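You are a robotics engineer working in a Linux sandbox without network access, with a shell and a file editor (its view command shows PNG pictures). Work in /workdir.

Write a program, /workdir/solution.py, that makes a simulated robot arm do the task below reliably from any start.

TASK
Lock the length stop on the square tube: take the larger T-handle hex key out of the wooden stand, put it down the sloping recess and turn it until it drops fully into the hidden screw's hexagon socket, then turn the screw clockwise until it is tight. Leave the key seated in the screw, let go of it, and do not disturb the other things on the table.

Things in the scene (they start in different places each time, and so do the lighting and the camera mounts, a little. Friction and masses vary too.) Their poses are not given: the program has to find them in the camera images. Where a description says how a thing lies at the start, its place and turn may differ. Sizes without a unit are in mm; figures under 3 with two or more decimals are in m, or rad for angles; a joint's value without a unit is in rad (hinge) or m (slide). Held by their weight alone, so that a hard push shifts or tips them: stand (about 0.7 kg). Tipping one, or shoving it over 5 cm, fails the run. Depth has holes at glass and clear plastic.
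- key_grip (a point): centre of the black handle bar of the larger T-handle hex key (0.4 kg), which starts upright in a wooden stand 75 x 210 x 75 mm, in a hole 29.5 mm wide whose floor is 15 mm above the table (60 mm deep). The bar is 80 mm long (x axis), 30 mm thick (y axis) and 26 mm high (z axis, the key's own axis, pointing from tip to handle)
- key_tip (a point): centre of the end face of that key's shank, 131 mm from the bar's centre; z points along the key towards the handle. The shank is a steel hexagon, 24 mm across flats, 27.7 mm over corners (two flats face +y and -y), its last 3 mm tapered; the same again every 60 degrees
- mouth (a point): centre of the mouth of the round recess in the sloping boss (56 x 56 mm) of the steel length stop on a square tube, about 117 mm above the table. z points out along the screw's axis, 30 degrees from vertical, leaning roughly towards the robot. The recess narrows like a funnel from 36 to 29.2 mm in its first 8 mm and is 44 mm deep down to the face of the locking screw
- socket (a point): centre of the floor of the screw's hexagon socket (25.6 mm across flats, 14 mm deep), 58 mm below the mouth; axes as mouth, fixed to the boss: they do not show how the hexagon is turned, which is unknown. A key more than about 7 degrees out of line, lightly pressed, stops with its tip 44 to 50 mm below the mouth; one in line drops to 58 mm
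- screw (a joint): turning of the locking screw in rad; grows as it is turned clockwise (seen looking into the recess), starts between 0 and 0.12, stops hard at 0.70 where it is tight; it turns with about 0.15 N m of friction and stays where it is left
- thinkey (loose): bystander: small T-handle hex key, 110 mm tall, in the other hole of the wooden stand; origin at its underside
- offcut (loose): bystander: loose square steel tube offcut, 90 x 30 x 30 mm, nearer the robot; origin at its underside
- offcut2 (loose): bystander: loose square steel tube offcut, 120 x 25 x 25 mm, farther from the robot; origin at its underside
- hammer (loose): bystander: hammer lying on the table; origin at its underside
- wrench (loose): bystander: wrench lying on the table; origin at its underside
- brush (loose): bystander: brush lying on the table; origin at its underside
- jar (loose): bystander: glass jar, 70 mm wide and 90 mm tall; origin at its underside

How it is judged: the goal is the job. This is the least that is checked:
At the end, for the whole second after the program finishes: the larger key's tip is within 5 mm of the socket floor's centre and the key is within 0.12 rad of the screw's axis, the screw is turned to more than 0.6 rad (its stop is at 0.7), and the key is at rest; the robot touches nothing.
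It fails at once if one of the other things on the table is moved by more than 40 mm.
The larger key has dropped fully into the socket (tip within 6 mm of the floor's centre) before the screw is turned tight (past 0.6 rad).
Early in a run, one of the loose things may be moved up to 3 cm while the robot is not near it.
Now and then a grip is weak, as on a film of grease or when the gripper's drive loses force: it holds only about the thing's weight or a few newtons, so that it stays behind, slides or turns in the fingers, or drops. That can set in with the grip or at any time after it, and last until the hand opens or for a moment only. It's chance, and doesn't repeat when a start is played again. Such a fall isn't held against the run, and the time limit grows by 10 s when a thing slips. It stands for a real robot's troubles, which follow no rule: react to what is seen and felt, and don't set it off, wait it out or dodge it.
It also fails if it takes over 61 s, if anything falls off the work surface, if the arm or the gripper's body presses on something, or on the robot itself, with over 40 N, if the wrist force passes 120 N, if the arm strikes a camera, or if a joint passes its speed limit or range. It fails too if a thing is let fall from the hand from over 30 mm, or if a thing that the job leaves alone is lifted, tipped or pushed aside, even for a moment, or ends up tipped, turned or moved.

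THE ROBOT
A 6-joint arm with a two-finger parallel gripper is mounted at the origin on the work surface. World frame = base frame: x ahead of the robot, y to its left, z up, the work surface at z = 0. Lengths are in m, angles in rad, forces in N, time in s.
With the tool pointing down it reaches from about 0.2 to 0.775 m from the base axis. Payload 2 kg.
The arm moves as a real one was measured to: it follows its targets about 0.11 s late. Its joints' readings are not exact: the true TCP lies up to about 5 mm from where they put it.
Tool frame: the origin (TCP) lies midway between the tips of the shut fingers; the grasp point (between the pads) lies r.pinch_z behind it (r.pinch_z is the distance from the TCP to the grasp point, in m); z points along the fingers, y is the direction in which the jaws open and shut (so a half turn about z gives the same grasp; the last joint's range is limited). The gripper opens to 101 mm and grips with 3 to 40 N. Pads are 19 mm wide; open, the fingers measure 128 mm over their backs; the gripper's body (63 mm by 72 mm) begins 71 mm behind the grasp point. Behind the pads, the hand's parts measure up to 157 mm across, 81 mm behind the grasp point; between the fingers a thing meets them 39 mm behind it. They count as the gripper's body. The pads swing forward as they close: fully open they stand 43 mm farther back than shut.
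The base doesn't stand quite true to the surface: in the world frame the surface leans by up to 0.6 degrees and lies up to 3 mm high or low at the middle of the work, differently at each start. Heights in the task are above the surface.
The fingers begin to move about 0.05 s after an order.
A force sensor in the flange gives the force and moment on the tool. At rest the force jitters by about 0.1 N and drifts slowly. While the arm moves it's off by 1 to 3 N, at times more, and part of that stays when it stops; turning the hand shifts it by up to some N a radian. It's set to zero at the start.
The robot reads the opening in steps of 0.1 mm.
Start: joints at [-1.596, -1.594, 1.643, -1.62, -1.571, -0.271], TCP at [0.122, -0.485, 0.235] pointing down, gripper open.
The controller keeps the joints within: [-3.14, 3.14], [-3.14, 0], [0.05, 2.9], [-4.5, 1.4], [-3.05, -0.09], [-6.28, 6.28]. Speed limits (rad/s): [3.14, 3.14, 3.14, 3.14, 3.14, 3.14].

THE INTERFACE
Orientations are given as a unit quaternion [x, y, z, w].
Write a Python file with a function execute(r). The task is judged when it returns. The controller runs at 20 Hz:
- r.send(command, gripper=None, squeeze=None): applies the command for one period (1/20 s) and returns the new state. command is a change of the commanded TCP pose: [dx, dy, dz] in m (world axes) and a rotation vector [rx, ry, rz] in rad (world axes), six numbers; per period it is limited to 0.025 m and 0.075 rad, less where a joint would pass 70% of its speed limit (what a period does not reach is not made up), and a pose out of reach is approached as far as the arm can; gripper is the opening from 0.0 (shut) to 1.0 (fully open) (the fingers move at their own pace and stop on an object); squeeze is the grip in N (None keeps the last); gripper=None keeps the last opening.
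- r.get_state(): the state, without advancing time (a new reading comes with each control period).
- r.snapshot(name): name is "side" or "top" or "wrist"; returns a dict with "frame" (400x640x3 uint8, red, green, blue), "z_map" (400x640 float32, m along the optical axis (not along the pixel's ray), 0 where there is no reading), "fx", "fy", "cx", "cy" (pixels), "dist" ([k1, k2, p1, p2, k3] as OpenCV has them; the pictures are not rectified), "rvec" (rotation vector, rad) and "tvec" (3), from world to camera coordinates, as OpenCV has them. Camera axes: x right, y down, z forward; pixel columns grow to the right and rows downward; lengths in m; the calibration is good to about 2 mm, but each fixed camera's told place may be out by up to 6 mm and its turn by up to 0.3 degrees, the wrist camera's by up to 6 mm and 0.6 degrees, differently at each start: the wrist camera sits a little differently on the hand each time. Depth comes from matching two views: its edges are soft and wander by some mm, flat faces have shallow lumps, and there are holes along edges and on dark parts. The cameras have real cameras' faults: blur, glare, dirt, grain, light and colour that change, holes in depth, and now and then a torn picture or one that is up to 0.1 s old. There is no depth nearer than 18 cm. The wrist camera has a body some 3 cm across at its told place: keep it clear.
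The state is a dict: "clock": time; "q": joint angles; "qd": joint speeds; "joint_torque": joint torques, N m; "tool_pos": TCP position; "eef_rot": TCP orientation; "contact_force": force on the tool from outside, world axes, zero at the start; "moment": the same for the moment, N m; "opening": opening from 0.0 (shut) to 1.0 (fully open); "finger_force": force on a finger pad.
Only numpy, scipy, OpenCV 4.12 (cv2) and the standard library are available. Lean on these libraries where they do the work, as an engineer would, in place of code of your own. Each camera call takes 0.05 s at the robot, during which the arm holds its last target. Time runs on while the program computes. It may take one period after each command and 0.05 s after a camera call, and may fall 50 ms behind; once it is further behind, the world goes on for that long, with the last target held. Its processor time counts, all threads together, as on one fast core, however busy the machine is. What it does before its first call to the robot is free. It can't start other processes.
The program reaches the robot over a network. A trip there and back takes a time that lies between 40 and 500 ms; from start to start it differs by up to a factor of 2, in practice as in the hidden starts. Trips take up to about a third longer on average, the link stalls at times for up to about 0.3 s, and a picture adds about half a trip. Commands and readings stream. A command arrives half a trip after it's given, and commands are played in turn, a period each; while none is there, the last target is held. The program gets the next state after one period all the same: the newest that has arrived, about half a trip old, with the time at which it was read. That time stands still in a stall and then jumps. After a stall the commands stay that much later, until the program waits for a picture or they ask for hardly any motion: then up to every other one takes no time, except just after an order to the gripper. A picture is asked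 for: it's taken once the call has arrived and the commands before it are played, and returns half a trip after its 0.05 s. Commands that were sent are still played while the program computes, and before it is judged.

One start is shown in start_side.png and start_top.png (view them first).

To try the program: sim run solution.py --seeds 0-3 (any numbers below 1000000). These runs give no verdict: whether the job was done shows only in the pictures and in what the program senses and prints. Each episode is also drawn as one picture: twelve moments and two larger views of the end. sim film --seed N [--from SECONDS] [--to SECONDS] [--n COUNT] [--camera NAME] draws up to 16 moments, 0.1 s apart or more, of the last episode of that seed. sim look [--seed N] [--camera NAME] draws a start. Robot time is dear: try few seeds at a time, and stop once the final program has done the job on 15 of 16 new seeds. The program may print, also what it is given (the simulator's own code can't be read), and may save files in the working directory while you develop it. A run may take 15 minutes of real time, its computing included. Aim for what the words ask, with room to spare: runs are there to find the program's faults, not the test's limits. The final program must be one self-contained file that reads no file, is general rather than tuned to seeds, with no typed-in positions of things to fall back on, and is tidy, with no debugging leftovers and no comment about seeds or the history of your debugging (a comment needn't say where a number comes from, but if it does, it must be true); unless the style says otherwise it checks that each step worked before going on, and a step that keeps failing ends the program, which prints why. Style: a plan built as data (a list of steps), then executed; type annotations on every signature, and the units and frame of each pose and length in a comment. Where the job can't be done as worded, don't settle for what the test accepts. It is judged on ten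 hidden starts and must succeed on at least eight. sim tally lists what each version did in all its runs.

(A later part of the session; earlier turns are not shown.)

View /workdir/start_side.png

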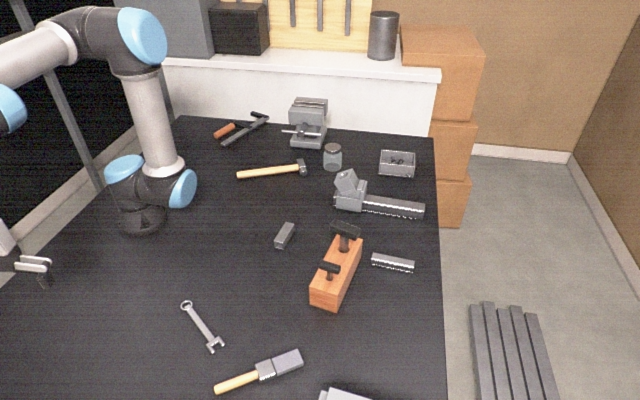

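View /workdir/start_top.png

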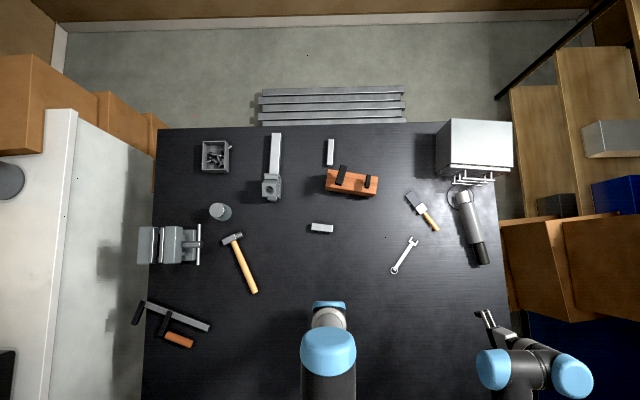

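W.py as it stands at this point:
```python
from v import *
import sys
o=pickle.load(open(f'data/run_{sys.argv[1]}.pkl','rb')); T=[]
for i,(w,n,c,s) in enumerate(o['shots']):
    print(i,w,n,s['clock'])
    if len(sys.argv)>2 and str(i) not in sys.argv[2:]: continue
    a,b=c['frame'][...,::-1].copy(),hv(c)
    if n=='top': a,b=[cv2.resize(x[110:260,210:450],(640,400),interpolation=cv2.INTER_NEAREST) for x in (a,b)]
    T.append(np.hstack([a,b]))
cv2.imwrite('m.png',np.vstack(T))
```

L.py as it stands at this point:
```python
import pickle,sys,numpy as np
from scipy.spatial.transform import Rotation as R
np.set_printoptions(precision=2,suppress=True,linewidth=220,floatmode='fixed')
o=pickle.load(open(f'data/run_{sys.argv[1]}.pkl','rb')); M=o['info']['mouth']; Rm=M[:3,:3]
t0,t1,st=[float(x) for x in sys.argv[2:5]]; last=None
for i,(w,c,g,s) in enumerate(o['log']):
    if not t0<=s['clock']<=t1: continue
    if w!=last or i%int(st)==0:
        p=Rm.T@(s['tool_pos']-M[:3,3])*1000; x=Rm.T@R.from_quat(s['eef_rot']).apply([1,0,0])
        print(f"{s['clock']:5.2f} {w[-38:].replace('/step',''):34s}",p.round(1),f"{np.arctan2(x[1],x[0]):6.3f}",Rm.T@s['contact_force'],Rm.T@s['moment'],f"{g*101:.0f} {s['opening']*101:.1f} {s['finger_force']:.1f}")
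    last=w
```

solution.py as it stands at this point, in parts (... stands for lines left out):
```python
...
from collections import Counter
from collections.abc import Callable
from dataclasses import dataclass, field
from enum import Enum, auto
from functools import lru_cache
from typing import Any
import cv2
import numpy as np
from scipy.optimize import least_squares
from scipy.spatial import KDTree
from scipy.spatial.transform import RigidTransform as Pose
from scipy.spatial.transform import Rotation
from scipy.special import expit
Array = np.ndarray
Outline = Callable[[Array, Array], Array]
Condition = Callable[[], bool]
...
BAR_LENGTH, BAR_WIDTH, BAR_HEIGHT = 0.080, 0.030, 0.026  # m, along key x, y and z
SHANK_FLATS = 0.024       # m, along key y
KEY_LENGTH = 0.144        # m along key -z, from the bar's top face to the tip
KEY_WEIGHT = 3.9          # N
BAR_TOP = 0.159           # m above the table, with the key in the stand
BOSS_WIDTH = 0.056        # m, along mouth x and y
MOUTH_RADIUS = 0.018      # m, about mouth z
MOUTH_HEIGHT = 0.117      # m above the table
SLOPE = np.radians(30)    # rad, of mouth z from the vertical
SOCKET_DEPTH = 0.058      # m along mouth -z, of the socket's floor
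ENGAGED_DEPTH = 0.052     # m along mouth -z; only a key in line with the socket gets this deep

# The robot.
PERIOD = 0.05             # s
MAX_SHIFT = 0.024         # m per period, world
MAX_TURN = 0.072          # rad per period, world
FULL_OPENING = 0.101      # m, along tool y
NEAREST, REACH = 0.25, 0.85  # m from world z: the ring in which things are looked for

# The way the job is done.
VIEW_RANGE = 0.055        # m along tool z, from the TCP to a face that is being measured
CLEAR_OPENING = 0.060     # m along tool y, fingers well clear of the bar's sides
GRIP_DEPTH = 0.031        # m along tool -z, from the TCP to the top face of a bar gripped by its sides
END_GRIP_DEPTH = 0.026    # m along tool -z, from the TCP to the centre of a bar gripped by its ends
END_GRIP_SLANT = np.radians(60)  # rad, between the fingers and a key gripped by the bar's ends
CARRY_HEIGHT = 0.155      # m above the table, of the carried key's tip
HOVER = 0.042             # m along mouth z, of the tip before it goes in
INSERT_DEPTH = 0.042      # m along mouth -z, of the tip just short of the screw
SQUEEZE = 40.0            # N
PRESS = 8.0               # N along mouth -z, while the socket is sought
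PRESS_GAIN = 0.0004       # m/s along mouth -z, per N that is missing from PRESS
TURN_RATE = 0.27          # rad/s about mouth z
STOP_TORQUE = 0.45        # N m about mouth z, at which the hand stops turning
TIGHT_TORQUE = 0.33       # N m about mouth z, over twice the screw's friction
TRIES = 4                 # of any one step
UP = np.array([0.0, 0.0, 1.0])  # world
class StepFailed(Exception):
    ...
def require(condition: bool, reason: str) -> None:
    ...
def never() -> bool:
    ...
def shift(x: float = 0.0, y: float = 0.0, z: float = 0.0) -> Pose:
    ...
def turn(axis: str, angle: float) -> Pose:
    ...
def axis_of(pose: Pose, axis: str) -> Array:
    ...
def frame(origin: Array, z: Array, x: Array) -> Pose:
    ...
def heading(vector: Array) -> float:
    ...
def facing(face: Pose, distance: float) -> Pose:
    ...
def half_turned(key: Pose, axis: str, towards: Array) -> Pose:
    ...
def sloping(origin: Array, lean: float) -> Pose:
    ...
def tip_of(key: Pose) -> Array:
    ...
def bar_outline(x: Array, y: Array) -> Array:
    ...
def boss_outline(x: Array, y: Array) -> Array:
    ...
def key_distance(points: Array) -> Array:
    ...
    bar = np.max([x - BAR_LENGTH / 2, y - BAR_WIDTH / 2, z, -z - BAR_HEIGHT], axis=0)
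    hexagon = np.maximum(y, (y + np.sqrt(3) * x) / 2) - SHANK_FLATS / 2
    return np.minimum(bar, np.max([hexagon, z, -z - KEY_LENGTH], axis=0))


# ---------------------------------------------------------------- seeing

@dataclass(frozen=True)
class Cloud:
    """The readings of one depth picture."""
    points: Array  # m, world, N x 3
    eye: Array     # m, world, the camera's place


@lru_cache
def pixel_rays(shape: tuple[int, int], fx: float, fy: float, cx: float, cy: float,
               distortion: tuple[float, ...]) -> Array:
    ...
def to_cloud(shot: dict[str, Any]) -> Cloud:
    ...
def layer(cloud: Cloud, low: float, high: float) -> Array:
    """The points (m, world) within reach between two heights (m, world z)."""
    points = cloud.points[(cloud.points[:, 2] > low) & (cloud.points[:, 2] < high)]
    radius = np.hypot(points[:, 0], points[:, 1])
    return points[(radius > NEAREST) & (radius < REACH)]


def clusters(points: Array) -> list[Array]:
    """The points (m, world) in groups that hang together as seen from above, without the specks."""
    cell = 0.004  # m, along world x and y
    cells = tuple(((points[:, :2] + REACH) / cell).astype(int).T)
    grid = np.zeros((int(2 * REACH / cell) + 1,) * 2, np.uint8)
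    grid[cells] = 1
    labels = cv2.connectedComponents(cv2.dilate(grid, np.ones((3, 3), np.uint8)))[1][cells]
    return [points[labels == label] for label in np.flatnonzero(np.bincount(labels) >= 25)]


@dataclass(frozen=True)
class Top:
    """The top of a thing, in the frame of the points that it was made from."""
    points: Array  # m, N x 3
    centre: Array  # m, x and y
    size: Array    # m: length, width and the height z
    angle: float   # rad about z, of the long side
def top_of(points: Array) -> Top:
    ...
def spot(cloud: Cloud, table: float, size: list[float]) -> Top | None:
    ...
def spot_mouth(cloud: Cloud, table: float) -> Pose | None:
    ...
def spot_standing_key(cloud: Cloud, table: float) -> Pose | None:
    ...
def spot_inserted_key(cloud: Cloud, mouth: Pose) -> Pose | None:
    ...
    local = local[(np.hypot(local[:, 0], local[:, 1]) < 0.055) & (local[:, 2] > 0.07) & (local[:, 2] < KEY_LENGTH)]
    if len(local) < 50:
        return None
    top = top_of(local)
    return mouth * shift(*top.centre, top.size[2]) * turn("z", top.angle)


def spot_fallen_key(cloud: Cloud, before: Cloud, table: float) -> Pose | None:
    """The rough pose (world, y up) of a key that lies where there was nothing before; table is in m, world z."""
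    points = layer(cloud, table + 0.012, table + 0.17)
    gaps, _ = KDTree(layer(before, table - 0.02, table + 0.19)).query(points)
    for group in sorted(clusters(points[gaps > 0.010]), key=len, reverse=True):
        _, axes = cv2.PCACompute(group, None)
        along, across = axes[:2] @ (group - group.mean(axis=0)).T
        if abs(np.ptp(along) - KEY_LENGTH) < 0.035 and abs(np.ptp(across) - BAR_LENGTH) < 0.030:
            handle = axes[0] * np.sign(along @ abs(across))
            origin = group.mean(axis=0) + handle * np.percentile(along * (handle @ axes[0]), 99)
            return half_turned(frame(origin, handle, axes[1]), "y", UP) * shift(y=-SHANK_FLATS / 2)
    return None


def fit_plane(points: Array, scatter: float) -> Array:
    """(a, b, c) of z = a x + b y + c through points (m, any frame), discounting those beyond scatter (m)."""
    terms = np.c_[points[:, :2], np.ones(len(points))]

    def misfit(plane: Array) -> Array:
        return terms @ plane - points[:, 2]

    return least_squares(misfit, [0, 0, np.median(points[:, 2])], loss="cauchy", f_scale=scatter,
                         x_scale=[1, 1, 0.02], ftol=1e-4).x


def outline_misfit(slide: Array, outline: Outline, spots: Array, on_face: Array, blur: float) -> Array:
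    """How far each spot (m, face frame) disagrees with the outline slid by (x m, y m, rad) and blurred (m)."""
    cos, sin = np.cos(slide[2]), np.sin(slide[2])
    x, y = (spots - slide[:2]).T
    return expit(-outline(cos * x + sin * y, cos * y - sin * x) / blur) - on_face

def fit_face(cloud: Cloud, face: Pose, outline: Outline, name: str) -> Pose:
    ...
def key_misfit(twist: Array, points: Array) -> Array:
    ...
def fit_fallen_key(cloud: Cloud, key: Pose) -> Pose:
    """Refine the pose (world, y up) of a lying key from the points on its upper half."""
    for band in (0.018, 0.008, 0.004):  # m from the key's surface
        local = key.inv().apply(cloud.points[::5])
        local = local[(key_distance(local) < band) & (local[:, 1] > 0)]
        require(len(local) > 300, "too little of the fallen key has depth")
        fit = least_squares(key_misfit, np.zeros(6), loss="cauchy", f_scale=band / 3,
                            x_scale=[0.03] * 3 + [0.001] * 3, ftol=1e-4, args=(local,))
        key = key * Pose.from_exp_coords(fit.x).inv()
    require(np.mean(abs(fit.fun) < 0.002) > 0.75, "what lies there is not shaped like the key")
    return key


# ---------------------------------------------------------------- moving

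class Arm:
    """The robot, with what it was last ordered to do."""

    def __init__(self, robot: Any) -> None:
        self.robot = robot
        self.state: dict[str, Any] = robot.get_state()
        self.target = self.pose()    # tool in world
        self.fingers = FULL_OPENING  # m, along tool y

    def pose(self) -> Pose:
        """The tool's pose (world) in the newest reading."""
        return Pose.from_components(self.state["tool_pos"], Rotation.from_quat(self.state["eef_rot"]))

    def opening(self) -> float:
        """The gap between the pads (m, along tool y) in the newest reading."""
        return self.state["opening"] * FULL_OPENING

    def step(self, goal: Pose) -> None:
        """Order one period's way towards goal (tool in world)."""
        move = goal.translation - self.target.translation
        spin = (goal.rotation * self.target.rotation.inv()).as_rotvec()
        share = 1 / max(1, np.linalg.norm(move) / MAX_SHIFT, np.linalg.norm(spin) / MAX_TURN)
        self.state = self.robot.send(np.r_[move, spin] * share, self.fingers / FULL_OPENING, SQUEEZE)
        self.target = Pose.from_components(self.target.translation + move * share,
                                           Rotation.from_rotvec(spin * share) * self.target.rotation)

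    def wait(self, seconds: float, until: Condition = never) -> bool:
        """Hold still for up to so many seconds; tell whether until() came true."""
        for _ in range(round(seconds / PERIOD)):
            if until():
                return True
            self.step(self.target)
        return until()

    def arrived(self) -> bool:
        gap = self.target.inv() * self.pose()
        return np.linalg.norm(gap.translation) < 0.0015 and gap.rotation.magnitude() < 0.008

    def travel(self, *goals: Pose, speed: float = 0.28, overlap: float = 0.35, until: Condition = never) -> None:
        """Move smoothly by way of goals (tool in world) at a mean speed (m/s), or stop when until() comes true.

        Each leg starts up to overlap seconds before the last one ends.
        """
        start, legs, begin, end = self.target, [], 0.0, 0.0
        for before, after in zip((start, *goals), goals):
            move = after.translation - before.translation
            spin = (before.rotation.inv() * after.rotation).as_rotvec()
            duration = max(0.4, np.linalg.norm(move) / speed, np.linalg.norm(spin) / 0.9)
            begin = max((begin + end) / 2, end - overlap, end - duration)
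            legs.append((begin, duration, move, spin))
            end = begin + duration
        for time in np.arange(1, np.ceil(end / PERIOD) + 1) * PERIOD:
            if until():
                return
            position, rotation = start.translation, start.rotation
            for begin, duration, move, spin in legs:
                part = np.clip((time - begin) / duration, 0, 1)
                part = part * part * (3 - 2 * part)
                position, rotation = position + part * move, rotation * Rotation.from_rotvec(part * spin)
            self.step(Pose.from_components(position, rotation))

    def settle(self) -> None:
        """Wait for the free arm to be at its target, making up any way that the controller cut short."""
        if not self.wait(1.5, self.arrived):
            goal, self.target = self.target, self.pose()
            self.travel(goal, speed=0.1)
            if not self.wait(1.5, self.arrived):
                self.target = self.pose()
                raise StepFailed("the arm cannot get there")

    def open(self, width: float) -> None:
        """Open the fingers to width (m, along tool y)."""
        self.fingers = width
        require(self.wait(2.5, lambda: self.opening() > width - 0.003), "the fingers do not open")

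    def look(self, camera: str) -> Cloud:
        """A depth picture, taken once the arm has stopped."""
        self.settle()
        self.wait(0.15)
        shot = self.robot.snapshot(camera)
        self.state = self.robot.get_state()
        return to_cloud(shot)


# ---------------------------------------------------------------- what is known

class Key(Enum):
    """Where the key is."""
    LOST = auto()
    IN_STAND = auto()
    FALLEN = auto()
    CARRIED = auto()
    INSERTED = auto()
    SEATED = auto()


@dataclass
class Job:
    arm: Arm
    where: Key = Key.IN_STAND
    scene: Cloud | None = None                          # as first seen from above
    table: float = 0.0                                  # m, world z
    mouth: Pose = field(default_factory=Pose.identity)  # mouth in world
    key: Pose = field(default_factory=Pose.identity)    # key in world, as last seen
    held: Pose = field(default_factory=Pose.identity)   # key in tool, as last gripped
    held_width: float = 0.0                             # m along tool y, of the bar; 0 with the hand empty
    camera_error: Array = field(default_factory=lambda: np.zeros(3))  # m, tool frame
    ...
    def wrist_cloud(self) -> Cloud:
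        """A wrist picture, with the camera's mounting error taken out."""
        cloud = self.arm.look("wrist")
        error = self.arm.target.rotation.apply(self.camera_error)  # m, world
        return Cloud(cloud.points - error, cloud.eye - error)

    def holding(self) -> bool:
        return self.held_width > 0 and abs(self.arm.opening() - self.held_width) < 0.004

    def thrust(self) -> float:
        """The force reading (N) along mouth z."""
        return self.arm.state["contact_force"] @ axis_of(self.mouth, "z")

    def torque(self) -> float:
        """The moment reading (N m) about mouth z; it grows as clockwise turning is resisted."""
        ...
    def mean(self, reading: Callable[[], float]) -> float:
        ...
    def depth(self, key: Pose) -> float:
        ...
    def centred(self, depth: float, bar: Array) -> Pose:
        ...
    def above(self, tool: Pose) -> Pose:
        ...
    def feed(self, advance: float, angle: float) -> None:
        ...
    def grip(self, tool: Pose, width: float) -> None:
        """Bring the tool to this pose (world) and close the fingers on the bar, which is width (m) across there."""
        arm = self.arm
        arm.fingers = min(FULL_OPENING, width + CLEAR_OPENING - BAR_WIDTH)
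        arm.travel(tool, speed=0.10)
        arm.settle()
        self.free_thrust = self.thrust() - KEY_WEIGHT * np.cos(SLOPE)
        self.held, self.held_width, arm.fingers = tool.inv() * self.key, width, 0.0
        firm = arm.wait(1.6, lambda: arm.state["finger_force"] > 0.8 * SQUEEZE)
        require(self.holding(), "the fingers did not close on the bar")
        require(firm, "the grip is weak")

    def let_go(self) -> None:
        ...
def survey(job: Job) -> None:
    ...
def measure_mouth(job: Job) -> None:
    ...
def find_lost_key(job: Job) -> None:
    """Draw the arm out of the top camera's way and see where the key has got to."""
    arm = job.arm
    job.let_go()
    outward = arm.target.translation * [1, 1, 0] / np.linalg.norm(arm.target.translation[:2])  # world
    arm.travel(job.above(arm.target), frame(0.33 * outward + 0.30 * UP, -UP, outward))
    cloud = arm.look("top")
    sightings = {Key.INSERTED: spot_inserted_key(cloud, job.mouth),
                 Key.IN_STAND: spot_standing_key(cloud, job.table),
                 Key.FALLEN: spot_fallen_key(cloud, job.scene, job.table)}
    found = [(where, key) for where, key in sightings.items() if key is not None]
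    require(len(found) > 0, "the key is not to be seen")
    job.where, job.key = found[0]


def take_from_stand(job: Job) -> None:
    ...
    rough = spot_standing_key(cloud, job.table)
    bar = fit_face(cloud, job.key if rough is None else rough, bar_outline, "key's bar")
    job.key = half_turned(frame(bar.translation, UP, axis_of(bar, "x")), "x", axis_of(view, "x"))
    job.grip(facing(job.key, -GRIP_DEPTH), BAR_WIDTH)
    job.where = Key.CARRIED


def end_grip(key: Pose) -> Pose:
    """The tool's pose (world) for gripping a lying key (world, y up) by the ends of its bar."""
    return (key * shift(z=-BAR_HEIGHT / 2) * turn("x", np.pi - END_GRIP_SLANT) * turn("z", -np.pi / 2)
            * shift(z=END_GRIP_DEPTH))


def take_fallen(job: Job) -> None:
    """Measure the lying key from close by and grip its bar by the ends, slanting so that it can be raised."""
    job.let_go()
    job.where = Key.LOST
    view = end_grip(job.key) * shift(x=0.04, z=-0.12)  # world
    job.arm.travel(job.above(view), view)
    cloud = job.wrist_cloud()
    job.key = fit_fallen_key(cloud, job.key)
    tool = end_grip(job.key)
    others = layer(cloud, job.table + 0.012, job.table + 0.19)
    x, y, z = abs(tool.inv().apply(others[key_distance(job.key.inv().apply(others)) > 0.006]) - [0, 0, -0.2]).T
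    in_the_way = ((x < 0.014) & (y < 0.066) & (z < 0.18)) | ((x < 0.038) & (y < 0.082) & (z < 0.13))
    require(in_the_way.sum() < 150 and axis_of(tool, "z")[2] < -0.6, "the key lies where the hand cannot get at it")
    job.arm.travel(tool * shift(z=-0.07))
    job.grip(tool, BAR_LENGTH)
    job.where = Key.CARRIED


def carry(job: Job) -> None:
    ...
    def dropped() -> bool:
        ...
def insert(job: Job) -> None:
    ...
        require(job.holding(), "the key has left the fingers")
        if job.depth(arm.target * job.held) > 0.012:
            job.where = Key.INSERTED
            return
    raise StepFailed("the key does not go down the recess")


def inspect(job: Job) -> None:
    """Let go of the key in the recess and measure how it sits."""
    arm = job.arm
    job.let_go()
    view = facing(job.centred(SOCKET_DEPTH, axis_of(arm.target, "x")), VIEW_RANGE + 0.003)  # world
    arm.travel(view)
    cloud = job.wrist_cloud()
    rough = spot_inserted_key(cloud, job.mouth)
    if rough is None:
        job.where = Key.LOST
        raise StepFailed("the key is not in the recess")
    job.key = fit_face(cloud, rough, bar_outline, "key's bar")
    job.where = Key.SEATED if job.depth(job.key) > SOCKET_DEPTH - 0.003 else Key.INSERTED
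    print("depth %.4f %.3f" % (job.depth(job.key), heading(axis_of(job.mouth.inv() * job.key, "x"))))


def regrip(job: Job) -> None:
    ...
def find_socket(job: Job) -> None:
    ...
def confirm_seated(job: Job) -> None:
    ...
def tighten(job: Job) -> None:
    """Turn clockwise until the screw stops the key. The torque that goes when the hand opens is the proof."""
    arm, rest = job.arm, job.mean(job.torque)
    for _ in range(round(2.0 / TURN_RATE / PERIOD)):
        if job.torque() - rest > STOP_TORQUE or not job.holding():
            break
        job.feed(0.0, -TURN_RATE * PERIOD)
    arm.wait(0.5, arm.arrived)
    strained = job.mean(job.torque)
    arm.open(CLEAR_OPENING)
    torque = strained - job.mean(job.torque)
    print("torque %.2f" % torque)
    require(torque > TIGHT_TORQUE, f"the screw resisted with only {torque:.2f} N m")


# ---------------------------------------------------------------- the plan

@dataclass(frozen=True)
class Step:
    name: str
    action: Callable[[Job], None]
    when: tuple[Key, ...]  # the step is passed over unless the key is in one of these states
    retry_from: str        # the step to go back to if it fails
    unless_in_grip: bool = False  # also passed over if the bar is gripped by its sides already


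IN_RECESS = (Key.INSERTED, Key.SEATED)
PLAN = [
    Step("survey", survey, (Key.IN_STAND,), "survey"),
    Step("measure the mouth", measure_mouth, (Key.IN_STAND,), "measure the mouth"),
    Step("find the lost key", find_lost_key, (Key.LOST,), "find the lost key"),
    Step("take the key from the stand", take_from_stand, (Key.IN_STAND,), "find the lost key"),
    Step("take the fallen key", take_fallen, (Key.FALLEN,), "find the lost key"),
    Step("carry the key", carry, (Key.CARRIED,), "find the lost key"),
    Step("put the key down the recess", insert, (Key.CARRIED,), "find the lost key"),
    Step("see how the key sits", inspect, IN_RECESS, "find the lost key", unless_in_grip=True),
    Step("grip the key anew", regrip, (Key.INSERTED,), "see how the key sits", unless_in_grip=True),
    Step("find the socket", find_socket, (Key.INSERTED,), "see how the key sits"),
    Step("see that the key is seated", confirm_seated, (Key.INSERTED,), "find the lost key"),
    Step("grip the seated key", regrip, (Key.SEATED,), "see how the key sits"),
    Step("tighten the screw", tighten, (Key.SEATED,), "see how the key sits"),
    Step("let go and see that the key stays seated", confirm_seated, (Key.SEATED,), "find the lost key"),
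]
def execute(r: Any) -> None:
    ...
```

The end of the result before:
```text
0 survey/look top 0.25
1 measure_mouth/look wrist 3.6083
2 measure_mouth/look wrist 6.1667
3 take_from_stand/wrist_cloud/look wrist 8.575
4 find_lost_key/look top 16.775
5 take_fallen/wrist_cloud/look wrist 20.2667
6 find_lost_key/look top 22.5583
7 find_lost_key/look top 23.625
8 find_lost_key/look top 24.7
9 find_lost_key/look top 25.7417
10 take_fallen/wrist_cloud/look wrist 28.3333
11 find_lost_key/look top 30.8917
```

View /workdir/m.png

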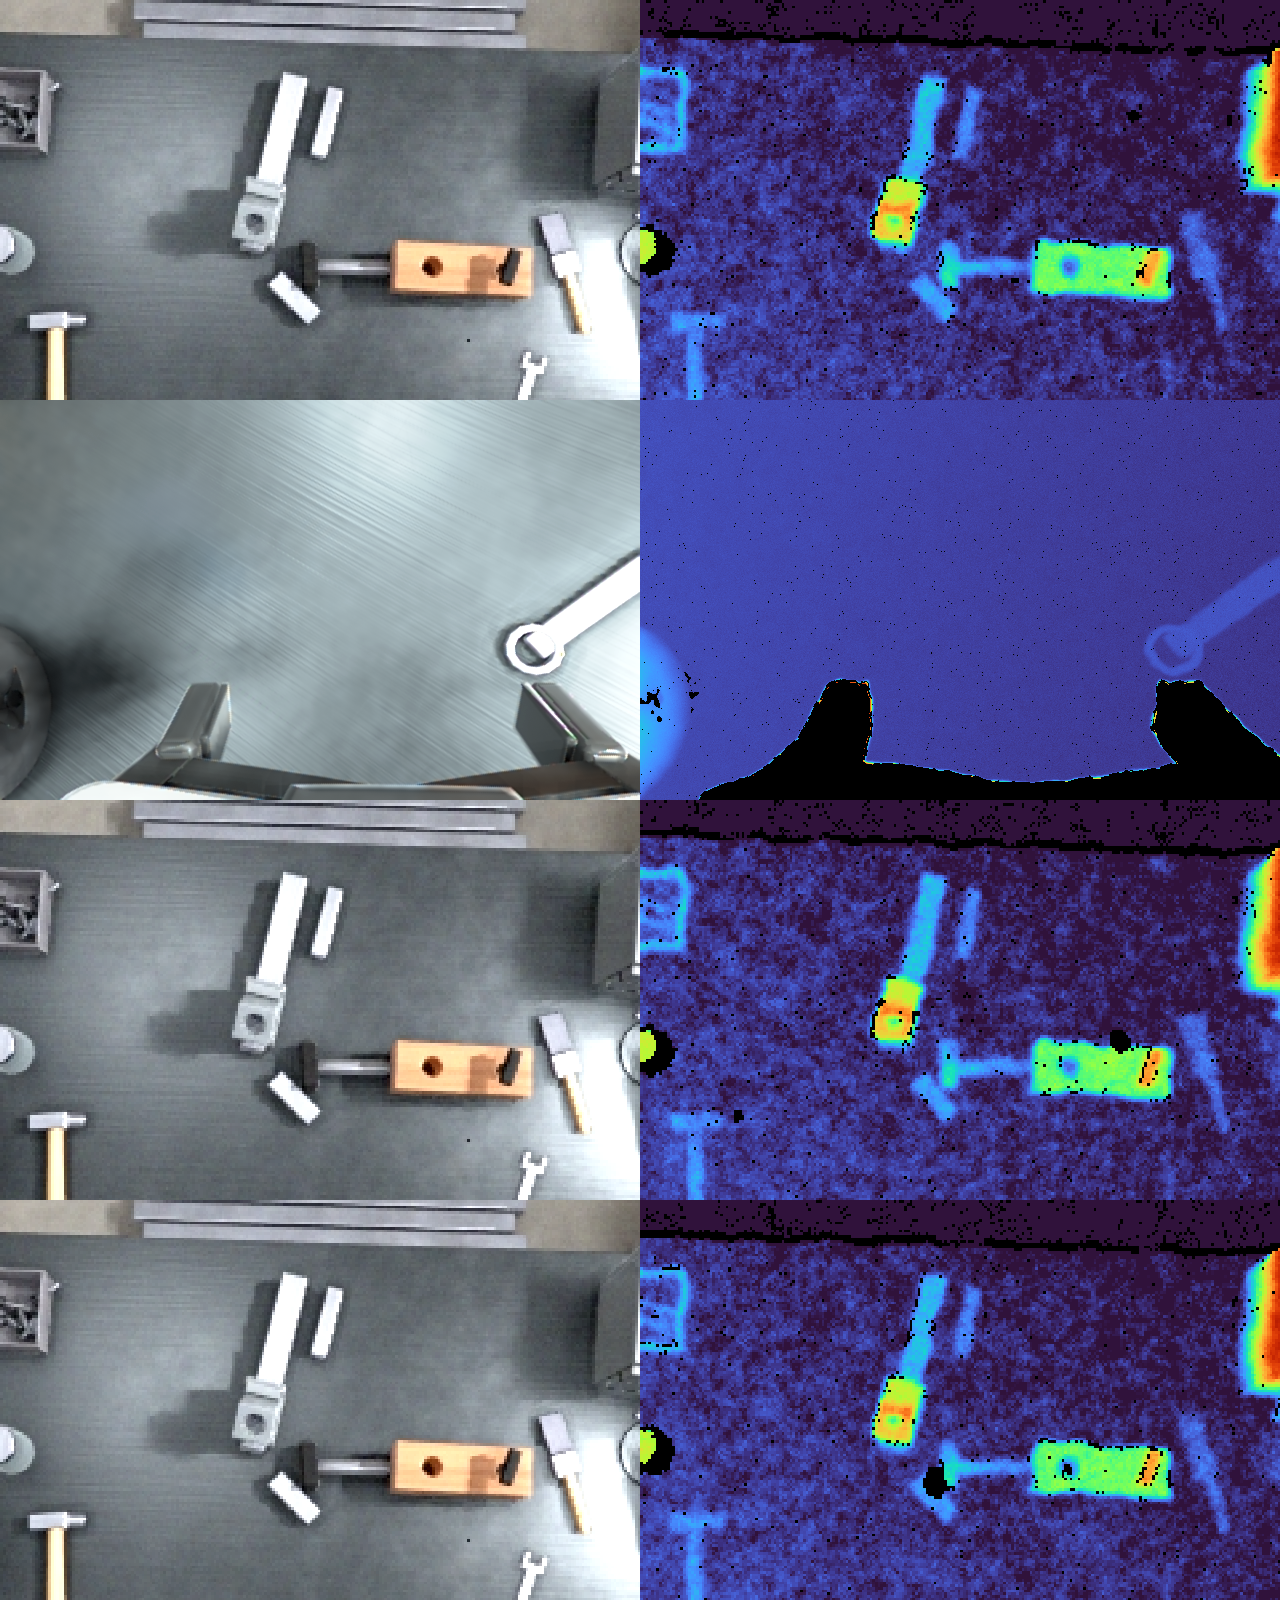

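```bash
cd /workdir; python3 - <<'E'
s=open('solution.py').read()
def sub(a,b,new):
    global s
    i=s.index(a); j=s.index(b,i); s=s[:i]+new+s[j:]
def rep(a,b):
    global s
    assert s.count(a)==1,a
    s=s.replace(a,b)
sub("def clusters(","@dataclass(frozen=True)\nclass Top",'''def footprint(points: Array) -> tuple[Array, tuple[Array, ...]]:
    """The cells that the points (m, world) cover from above, rows along world x, and each point's cell."""
    cells = tuple(((points[:, :2] + REACH) / CELL).astype(int).T)
    grid = np.zeros((int(2 * REACH / CELL) + 1,) * 2, np.uint8)
    grid[cells] = 1
    return cv2.dilate(grid, np.ones((3, 3), np.uint8)), cells


def clusters(points: Array) -> list[Array]:
    """The points (m, world) in groups that hang together as seen from above, without the specks."""
    grid, cells = footprint(points)
    labels = cv2.connectedComponents(grid)[1][cells]
    return [points[labels == label] for label in np.flatnonzero(np.bincount(labels) >= 25)]


''')
rep("TRIES = 4 ","CELL = 0.004              # m along world x and y, of a cell in a map of the table\nTRIES = 4 ")
sub("def spot_fallen_key(","def fit_plane(",'''def spot_fallen_key(cloud: Cloud, before: Cloud, table: float) -> Pose | None:
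    """The rough pose (world, y up) of a key that lies where there was nothing before; table is in m, world z."""
    points = layer(cloud, table + 0.016, table + 0.17)
    gaps, _ = KDTree(layer(before, table - 0.02, table + 0.19)).query(points)
    points = points[gaps > 0.010]
    grid = footprint(points)[0].astype(np.float32)
    window = np.mgrid[-25:26, -25:26, 0:1].reshape(3, -1).T * CELL  # m, world axes, about the key's middle
    best, key = 0.5, None
    for angle in np.radians(np.arange(0, 360, 10)):
        lying = turn("z", angle) * turn("x", np.pi / 2) * shift(z=KEY_LENGTH / 2)  # key in the window
        distance = key_distance(lying.inv().apply(window)).reshape(51, 51)
        inside, around = distance < 0, (distance > 0.006) & (distance < 0.014)
        match = cv2.filter2D(grid, -1, inside / inside.sum() - 0.5 * around / around.sum())
        _, score, _, (column, row) = cv2.minMaxLoc(match)
        if score > best:
            best, key = score, shift((row + 0.5) * CELL - REACH, (column + 0.5) * CELL - REACH) * lying
    if key is None:
        return None
    on_key = points[key_distance(key.inv().apply(points * [1, 1, 0])) < 0]
    a, b, height = fit_plane(on_key - key.translation, 0.004)
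    upper_side = np.array([-a, -b, 1])  # world
    handle = np.cross(axis_of(key, "x"), upper_side)  # world
    return frame(key.translation + (height - SHANK_FLATS / 2) * UP, handle, np.cross(upper_side, handle))


''')
rep('''        start, legs, begin, end = self.target, [], 0.0, 0.0
''','''        start, legs, begin, end = self.target, [], 0.0, 0.0
        wrist = self.state["q"][5]  # rad about tool z
''')
rep('''            duration = max(0.4,''','''            if abs(spin[2]) > np.pi / 2 and abs(wrist + spin[2]) > WRIST_RANGE:  # Go the long way round.
                spin *= 1 - 2 * np.pi / np.linalg.norm(spin)
            wrist += spin[2]
            duration = max(0.4,''')
rep("NEAREST, REACH =","WRIST_RANGE = 4.9         # rad about tool z, of the last joint, with room left to turn the key\nNEAREST, REACH =")
rep("frame(0.33 * outward + 0.30 * UP, -UP, outward)",'frame(0.33 * outward + 0.30 * UP, -UP, axis_of(arm.target, "x"))')
rep('''    def thrust(self)''','''    def require_held(self) -> None:
        if not self.holding():
            self.where = Key.LOST
            raise StepFailed("the key has left the fingers")

    def thrust(self)''')
rep("> 0.8 * SQUEEZE","> 0.75 * SQUEEZE")
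sub("def take_fallen(","def inspect(",'''def room_for_hand(tool: Pose, things: Array) -> bool:
    """Whether the open hand can slide along its z to this pose (world) past these points (m, world)."""
    x, y, z = tool.inv().apply(things).T  # m, tool
    fingers = (abs(x) < 0.014) & (abs(y) < 0.066) & (z < -0.018)
    body = (abs(x) < 0.038) & (abs(y) < 0.082) & (z < -0.070)
    return np.sum(fingers | body) < 150 and axis_of(tool, "z")[2] < -0.5


def take_fallen(job: Job) -> None:
    """Measure the lying key from close by and grip its bar by the ends, slanting so that it can be raised."""
    job.where = Key.LOST
    view = end_grip(job.key) * shift(x=0.04, z=-0.12)  # world
    job.arm.travel(job.above(view), view)
    cloud = job.wrist_cloud()
    job.key = fit_fallen_key(cloud, job.key)
    tool = end_grip(job.key)  # world
    things = layer(cloud, job.table + 0.012, job.table + 0.19)
    things = things[key_distance(job.key.inv().apply(things)) > 0.006]
    require(room_for_hand(tool, things), "the key lies where the hand cannot get at it")
    job.arm.travel(tool * shift(z=-0.07))
    job.grip(tool, BAR_LENGTH)
    job.where = Key.CARRIED


def carry(job: Job) -> None:
    """Lift the key and bring it over the mouth, keeping its bar level so that it does not swing in the fingers."""
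    arm, to_tool = job.arm, job.held.inv()

    def dropped() -> bool:
        return not job.holding()

    key = arm.target * job.held                                        # world
    lifted = shift(z=job.table + CARRY_HEIGHT - tip_of(key)[2]) * key  # world
    hover = job.centred(-HOVER, axis_of(job.mouth, "y"))               # world
    swing = turn("z", heading(axis_of(hover, "x")) - heading(axis_of(lifted, "x")))
    over = Pose.from_components(np.r_[hover.translation[:2], lifted.translation[2]], (swing * lifted).rotation)
    arm.travel(lifted * to_tool, speed=0.14, until=dropped)
    arm.travel(over * to_tool, hover * to_tool, overlap=0.55, until=dropped)
    arm.settle()
    job.require_held()


def insert(job: Job) -> None:
    """Put the key down the recess as far as the screw; if it lands on the rim, try to either side."""
    arm, outward = job.arm, axis_of(job.mouth, "z")
    job.free_thrust = job.thrust()
    for aside in (0.006, -0.006, 0.012, -0.012, 0.0):  # m along key x, the way it can turn in the fingers
        while job.depth(arm.target * job.held) < INSERT_DEPTH:
            job.feed(0.035 * PERIOD, 0.0)
            job.require_held()
            if job.thrust() - job.free_thrust > 12.0:
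                arm.travel(shift(*0.002 * outward) * arm.pose())
                break
        arm.wait(1.0, arm.arrived)
        if job.depth(arm.target * job.held) > 0.012:
            job.where = Key.INSERTED
            return
        next_try = job.centred(-0.030, axis_of(job.mouth, "y")) * shift(x=aside)  # key in world
        arm.travel(shift(*0.010 * outward) * arm.target, next_try * job.held.inv(), speed=0.1, overlap=0.1)
        arm.settle()
    raise StepFailed("the key does not go down the recess")


''')
open('solution.py','w').write(s)
E
cat > t3.py <<'E'
import pickle,time,sys,numpy as np
from solution import *
np.set_printoptions(precision=3,suppress=True,linewidth=200)
for f in sys.argv[1:]:
    o=pickle.load(open(f'data/run_{f}.pkl','rb')); I=o['info']; sc=to_cloud(o['shots'][0][2])
    for w,n,c,s in o['shots']:
        if w.startswith('find_lost'):
            t=time.process_time(); k=spot_fallen_key(to_cloud(c),sc,I['table']); print(f,w,k and (k.translation,axis_of(k,'z'),axis_of(k,'y')),time.process_time()-t)
        if w.startswith('take_fallen'):
            cl=to_cloud(c); e=Rotation.from_quat(s['eef_rot']).apply(I['camera_error']); cl=Cloud(cl.points-e,cl.eye-e)
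            try:
                t=time.process_time(); k=fit_fallen_key(cl,k); print('   fit',k.translation,axis_of(k,'z'),axis_of(k,'y'),time.process_time()-t)
                th=layer(cl,I['table']+.012,.19); th=th[key_distance(k.inv().apply(th))>.006]; x,y,z=end_grip(k).inv().apply(th).T
                fi=(abs(x) < 0.014) & (abs(y) < 0.066) & (z < -0.018);print('   blocked',fi.sum(),((abs(x) < 0.038) & (abs(y) < 0.082) & (z < -0.070)).sum(), fi.any() and (np.percentile(y[fi],[5,95]),np.percentile(z[fi],[5,95])))
            except StepFailed as e: print('   ',e)
E
python3 t3.py 604_067 520_140; python3 W.py 604_067 10; cp m.png m0.png; python3 W.py 520_140 4 5 >/dev/null; python3 -c "
import cv2,numpy as np; cv2.imwrite('m.png',np.vstack([cv2.imread('m0.png'),cv2.imread('m.png')]))"; python3 L.py 520_140 20.5 32 6
```

View /workdir/m.png

```text
0 survey/look top 0.25
1 measure_mouth/look wrist 3.6083
2 measure_mouth/look wrist 6.1667
3 take_from_stand/wrist_cloud/look wrist 8.575
4 find_lost_key/look top 16.775
5 take_fallen/wrist_cloud/look wrist 20.2667
6 find_lost_key/look top 22.5583
7 find_lost_key/look top 23.625
8 find_lost_key/look top 24.7
9 find_lost_key/look top 25.7417
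10 take_fallen/wrist_cloud/look wrist 28.3333
11 find_lost_key/look top 30.8917
20.50 take_fallen/grip/wait              [ 88.40 137.60 -57.20] -2.752 [-8.32 -3.19  8.27] [-0.28  0.79 -0.14] 0 79.1 50.4
20.55 carry/travel                       [ 88.10 137.60 -57.10] -2.752 [-3.82 -2.22  7.89] [-0.29 -0.38  0.00] 0 79.1 49.2
20.85 carry/travel                       [ 85.60 137.70 -50.40] -2.752 [ 1.03 -0.82 -4.46] [ 0.30 -0.96  0.18] 0 79.0 56.7
21.15 carry/travel                       [ 61.50 137.70  -9.50] -2.752 [-0.59 -0.72 -3.18] [ 0.24 -0.95  0.18] 0 79.0 56.7
21.43 carry/travel                       [ 33.60 137.70  38.50] -2.752 [-0.58 -1.64 -2.96] [ 0.29 -0.88  0.16] 0 79.0 56.7
21.74 carry/travel                       [ 15.00 137.70  70.80] -2.752 [ 0.16 -1.65 -2.86] [ 0.28 -0.85  0.16] 0 79.0 56.7
22.04 carry/travel                       [23.30 81.50 77.70] -2.912 [ 1.46 -2.27 -3.97] [ 0.27 -0.92  0.13] 0 79.0 56.7
22.29 carry/travel                       [33.00 10.40 98.10] -3.104 [ 2.11 -4.19 -5.76] [-0.48 -0.70 -0.18] 0 79.0 56.7
22.65 carry/travel                       [ 25.10   5.80 140.80] -3.118 [-1.39  0.06 -7.82] [0.02 0.81 0.02] 0 79.0 56.7
22.74 carry/settle/wait                  [ 23.30   5.80 149.80] -3.115 [-0.62 -0.15 -7.40] [0.02 1.12 0.02] 0 79.0 56.7
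22.95 carry/settle/wait                  [ 21.60   5.70 158.30] -3.112 [-2.02 -0.85 -7.35] [0.03 1.34 0.01] 0 79.0 56.7
23.25 carry/settle/wait                  [ 21.70   5.70 159.10] -3.111 [-1.33 -0.38 -7.39] [0.04 1.34 0.01] 0 79.0 56.7
23.54 carry/settle/wait                  [ 21.70   5.70 159.10] -3.111 [-1.22 -0.51 -7.59] [0.04 1.36 0.01] 0 79.0 56.7
23.85 carry/settle/wait                  [ 21.70   5.70 159.10] -3.111 [-1.03 -0.45 -7.74] [0.03 1.35 0.01] 0 79.0 56.7
24.15 carry/settle/wait                  [ 21.70   5.70 159.10] -3.111 [-1.02 -0.45 -7.59] [0.04 1.35 0.02] 0 79.0 56.7
24.24 carry/settle/travel                [ 21.70   5.70 159.10] -3.111 [-1.07 -0.59 -7.68] [0.03 1.35 0.01] 0 79.0 56.7
24.44 carry/settle/travel                [ 21.70   5.50 159.20] -3.112 [-0.67 -0.24 -7.17] [0.05 1.37 0.04] 0 79.0 56.7
24.65 carry/settle/wait                  [ 22.20   2.30 159.70] -3.129 [-0.33 -0.19 -6.48] [ 0.01  1.35 -0.00] 0 79.0 56.7
24.74 insert/feed                        [ 22.40   0.80 159.90] -3.137 [ 0.11 -0.36 -6.97] [ 0.01  1.34 -0.02] 0 79.0 56.7
25.04 insert/feed                        [ 22.50   0.00 155.90] -3.142 [-2.11 -1.08 -8.28] [0.02 1.34 0.01] 0 79.0 56.7
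25.35 insert/feed                        [ 22.50   0.00 145.20]  3.142 [-0.50  0.18 -6.55] [0.02 1.36 0.01] 0 79.0 56.7
25.64 insert/feed                        [ 22.50   0.00 134.90]  3.142 [-2.09 -1.60 -6.76] [0.02 1.36 0.01] 0 79.0 56.7
25.94 insert/feed                        [ 22.50   0.00 124.40]  3.142 [-1.91 -1.58 -6.82] [0.02 1.37 0.01] 0 79.0 56.7
26.24 insert/feed                        [ 22.50   0.00 113.90]  3.142 [-0.80 -0.08 -6.66] [0.02 1.36 0.02] 0 79.0 56.7
26.54 insert/feed                        [ 22.50  -0.00 103.40] -3.142 [-1.69 -0.98 -6.80] [-0.05  1.46 -0.05] 0 79.0 56.7
26.84 insert/feed                        [22.50 -0.00 92.90] -3.142 [-1.37 -1.49 -6.73] [-0.06  1.46 -0.06] 0 79.0 56.7
27.15 insert/feed                        [22.50 -0.00 82.10] -3.142 [-1.60 -1.01 -7.06] [-0.05  1.45 -0.06] 0 79.0 56.7
27.20 insert/wait                        [22.50 -0.00 80.40] -3.142 [-2.24 -1.16 -7.16] [-0.05  1.46 -0.05] 0 79.0 56.7
27.39 inspect/let_go/open/wait           [22.50 -0.00 74.70]  3.142 [-1.54 -1.70 -7.33] [-0.07  1.55 -0.09] 101 79.0 56.7
27.44 inspect/let_go/open/wait           [22.50 -0.00 74.40]  3.142 [-1.68 -1.82 -6.98] [-0.06  1.51 -0.06] 101 79.0 56.7
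27.75 inspect/let_go/open/wait           [22.40 -0.00 74.40] -3.142 [-3.41 -0.55 -3.55] [0.03 0.83 0.01] 101 99.3 0.0
27.80 inspect/let_go/travel              [22.40 -0.00 74.40] -3.142 [-3.53 -0.54 -3.52] [ 0.02  0.85 -0.00] 101 100.9 0.0
28.04 inspect/let_go/travel              [18.10  0.00 77.10] -3.142 [-1.32 -0.94 -3.80] [0.02 0.85 0.00] 101 101.0 0.0
28.29 inspect/travel                     [-18.90  -0.10  98.00] -3.141 [-2.94 -2.66 -2.29] [0.02 0.84 0.02] 101 101.0 0.0
28.34 inspect/travel                     [-24.90  -0.10 101.50] -3.142 [-2.84 -1.73 -4.02] [0.00 0.83 0.01] 101 101.0 0.0
28.64 inspect/travel                     [-36.50   0.10 110.30]  3.141 [-3.03 -1.55 -4.68] [0.02 0.89 0.01] 101 101.0 0.0
28.95 inspect/travel                     [-25.80  -0.00 120.70] -3.141 [-4.60 -1.15 -3.19] [0.02 0.33 0.01] 101 101.0 0.0
29.24 inspect/travel                     [-11.90  -0.20 133.50] -3.140 [-1.91 -0.81  0.24] [ 0.01 -0.40  0.02] 101 101.0 0.0
29.49 pect/wrist_cloud/look/settle/wait  [ -2.50  -0.20 141.80] -3.140 [ 0.38 -0.90  1.76] [ 0.01 -0.87  0.02] 101 101.0 0.0
29.55 pect/wrist_cloud/look/settle/wait  [ -1.20  -0.20 143.00] -3.141 [ 0.31 -1.27  1.62] [ 0.01 -0.94  0.02] 101 101.0 0.0
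29.75 inspect/wrist_cloud/look/wait      [ -0.10  -0.10 144.20] -3.141 [ 0.29 -1.05  0.66] [ 0.01 -0.87  0.01] 101 101.0 0.0
29.82 inspect/wrist_cloud/look/wait      [ -0.10  -0.10 144.20] -3.141 [ 0.07 -1.07  1.03] [ 0.02 -0.87  0.01] 101 101.0 0.0
30.17 regrip/travel                      [ -0.10  -0.00 144.20] -3.142 [ 0.28 -1.26  1.08] [ 0.01 -0.85  0.02] 101 101.0 0.0
30.43 regrip/travel                      [ -0.20   0.00 144.00]  3.123 [-0.19 -1.47  0.98] [ 0.02 -0.86  0.02] 101 101.0 0.0
30.73 regrip/travel                      [ -0.20  -0.00 142.00]  2.944 [ 0.06 -0.43  1.30] [ 0.02 -0.85  0.02] 101 101.0 0.0
31.02 regrip/travel                      [ -0.20  -0.00 138.20]  2.607 [0.40 0.35 1.18] [ 0.02 -0.85 -0.00] 101 101.0 0.0
31.33 regrip/travel                      [ -0.20  -0.00 133.70]  2.209 [1.12 1.16 1.51] [ 0.02 -0.84 -0.02] 101 101.0 0.0
31.62 regrip/travel                      [ -0.10  -0.00 129.70]  1.855 [2.64 0.89 1.88] [ 0.02 -0.85 -0.03] 101 101.0 0.0
31.93 regrip/grip/travel                 [ -0.10  -0.00 127.00]  1.615 [4.12 0.65 1.82] [ 0.03 -0.84 -0.03] 60 101.0 0.0
Traceback (most recent call last):
  File "/workdir/t3.py", line 8, in <module>
    t=time.process_time(); k=spot_fallen_key(to_cloud(c),sc,I['table']); print(f,w,k and (k.translation,axis_of(k,'z'),axis_of(k,'y')),time.process_time()-t)
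                                                                                   ^^^^^^^^^^^^^^^^^^^^^^^^^^^^^^^^^^^^^^^^^^^^^^^^^^^
  File "scipy/spatial/transform/_rigid_transform.pyx", line 1360, in scipy.spatial.transform._rigid_transform.RigidTransform.__len__
TypeError: Single transform has no len().
```

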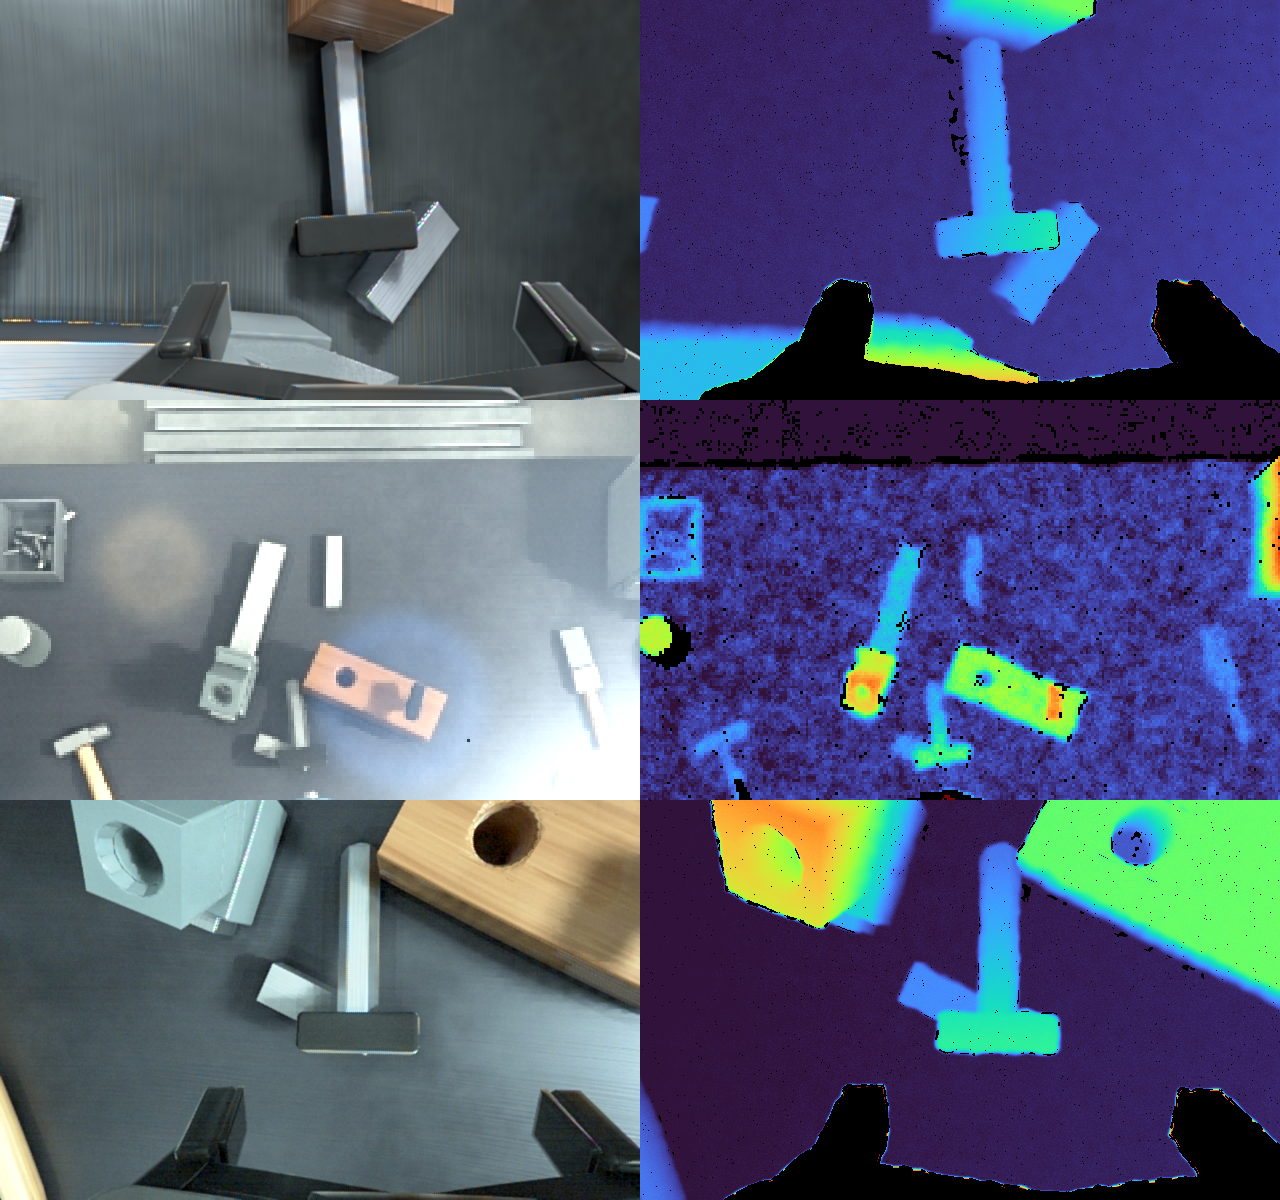

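```bash
cd /workdir; sed -i 's/print(f,w,k and (k.translation/print(f,w,k is not None and (k.translation/' t3.py; cat >> t3.py <<'E'
            else:
                import solution
                for sl in (45,60,75,85):
                    solution.END_GRIP_SLANT=np.radians(sl); x,y,z=end_grip(k).inv().apply(th).T
                    fi=(abs(x) < 0.014) & (abs(y) < 0.066) & (z < -0.018); print('      ',sl,fi.sum(),((abs(x) < 0.038) & (abs(y) < 0.082) & (z < -0.070)).sum())
                solution.END_GRIP_SLANT=np.radians(60)
E
python3 t3.py 604_067 520_140
```

```text
604_067 find_lost_key/look (array([ 0.556, -0.004,  0.031]), array([0.   , 0.982, 0.188]), array([ 0.385, -0.174,  0.906])) 1.7023602409999998
    too little of the fallen key has depth
604_067 find_lost_key/look (array([ 0.56 , -0.004,  0.027]), array([0.   , 0.986, 0.167]), array([ 0.412, -0.152,  0.898])) 1.8720888189999996
604_067 find_lost_key/look (array([ 0.56 , -0.004,  0.024]), array([0.   , 0.992, 0.126]), array([ 0.402, -0.116,  0.908])) 1.6536691390000007
604_067 find_lost_key/look (array([ 0.56 , -0.004,  0.026]), array([0.   , 0.992, 0.128]), array([ 0.394, -0.118,  0.911])) 1.7033693850000002
604_067 find_lost_key/look (array([ 0.56 , -0.004,  0.028]), array([0.   , 0.984, 0.177]), array([ 0.465, -0.157,  0.871])) 1.8267233160000007
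   fit [ 0.553 -0.007  0.03 ] [-0.038  0.99   0.135] [ 0.366 -0.111  0.924] 0.14681945300000088
   blocked 542 4975 (array([-0.065, -0.006]), array([-0.143, -0.116]))
       45 2711 5551
       60 542 4975
       75 35 1579
       85 3 100
604_067 find_lost_key/look (array([ 0.56 , -0.004,  0.028]), array([0.   , 0.983, 0.186]), array([ 0.379, -0.172,  0.909])) 1.647246205
520_140 find_lost_key/look (array([0.409, 0.011, 0.054]), array([-0.93 , -0.164,  0.328]), array([0.33 , 0.013, 0.944])) 1.6640332069999992
   fit [0.419 0.019 0.045] [-0.952 -0.106  0.287] [0.285 0.041 0.958] 0.17241697500000086
   blocked 10 86 (array([-0.053, -0.011]), array([-0.155, -0.14 ]))
       45 32 72
       60 10 86
       75 23 48
       85 0 29
```

```bash
cd /workdir; python3 - <<'E'
s=open('solution.py').read()
def rep(a,b):
    global s
    assert s.count(a)==1,a
    s=s.replace(a,b)
rep("END_GRIP_SLANT = np.radians(60)  # rad, between the fingers and a key gripped by the bar's ends","END_GRIP_SLANTS = np.radians([60, 72, 85])  # rad about key x, from key -z to tool z in that grip; best first")
rep('''def end_grip(key: Pose) -> Pose:
    """The tool's pose (world) for gripping a lying key (world, y up) by the ends of its bar."""
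    return (key * shift(z=-BAR_HEIGHT / 2) * turn("x", np.pi - END_GRIP_SLANT) * turn("z", -np.pi / 2)
            * shift(z=END_GRIP_DEPTH))
''','''def end_grips(key: Pose) -> list[Pose]:
    """The tool's poses (world) for gripping a lying key (world, y up) by the ends of its bar; best first."""
    bar = key * shift(z=-BAR_HEIGHT / 2)  # world
    return [bar * turn("x", np.pi - slant) * turn("z", -np.pi / 2) * shift(z=END_GRIP_DEPTH)
            for slant in END_GRIP_SLANTS]
''')
rep("view = end_grip(job.key) * shift(x=0.04, z=-0.12)","view = end_grips(job.key)[1] * shift(x=0.02, z=-0.15)")
rep('''    tool = end_grip(job.key)  # world
''','')
rep('''    require(room_for_hand(tool, things), "the key lies where the hand cannot get at it")
    job.arm.travel(tool * shift(z=-0.07))
    job.grip(tool, BAR_LENGTH)
''','''    grips = [tool for tool in end_grips(job.key) if room_for_hand(tool, things)]  # world
    require(len(grips) > 0, "the key lies where the hand cannot get at it")
    job.arm.travel(grips[0] * shift(z=-0.09))
    job.grip(grips[0], BAR_LENGTH)
''')
rep("match = cv2.filter2D(grid, -1, inside / inside.sum() - 0.5 * around / around.sum())","template = (inside / inside.sum() - 0.5 * around / around.sum()).astype(np.float32)\n        match = cv2.matchTemplate(grid, template, cv2.TM_CCORR)")
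rep("shift((row + 0.5) * CELL - REACH, (column + 0.5) * CELL - REACH)","shift(*(np.array([row, column]) + 25.5) * CELL - REACH)")
open('solution.py','w').write(s)
E
python3 - <<'E'
import pickle,cProfile,pstats,sys; sys.path.insert(0,'/workdir')
from solution import *
o=pickle.load(open('/workdir/data/run_520_140.pkl','rb')); sc=to_cloud(o['shots'][0][2]); c=to_cloud(o['shots'][4][2])
cProfile.run("k=spot_fallen_key(c,sc,o['info']['table'])",'/tmp/p'); print(k.translation); pstats.Stats('/tmp/p').sort_stats('tottime').print_stats(4)
E
```

```text
[0.40909384 0.01149733 0.05442778]
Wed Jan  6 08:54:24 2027    /tmp/p

         15175 function calls (15113 primitive calls) in 0.257 seconds

   Ordered by: internal time
   List reduced from 305 to 4 due to restriction <4>

   ncalls  tottime  percall  cumtime  percall filename:lineno(function)
       36    0.109    0.003    0.109    0.003 {matchTemplate}
        1    0.020    0.020    0.256    0.256 /workdir/solution.py:250(spot_fallen_key)
        2    0.017    0.008    0.017    0.008 /workdir/solution.py:178(layer)
```

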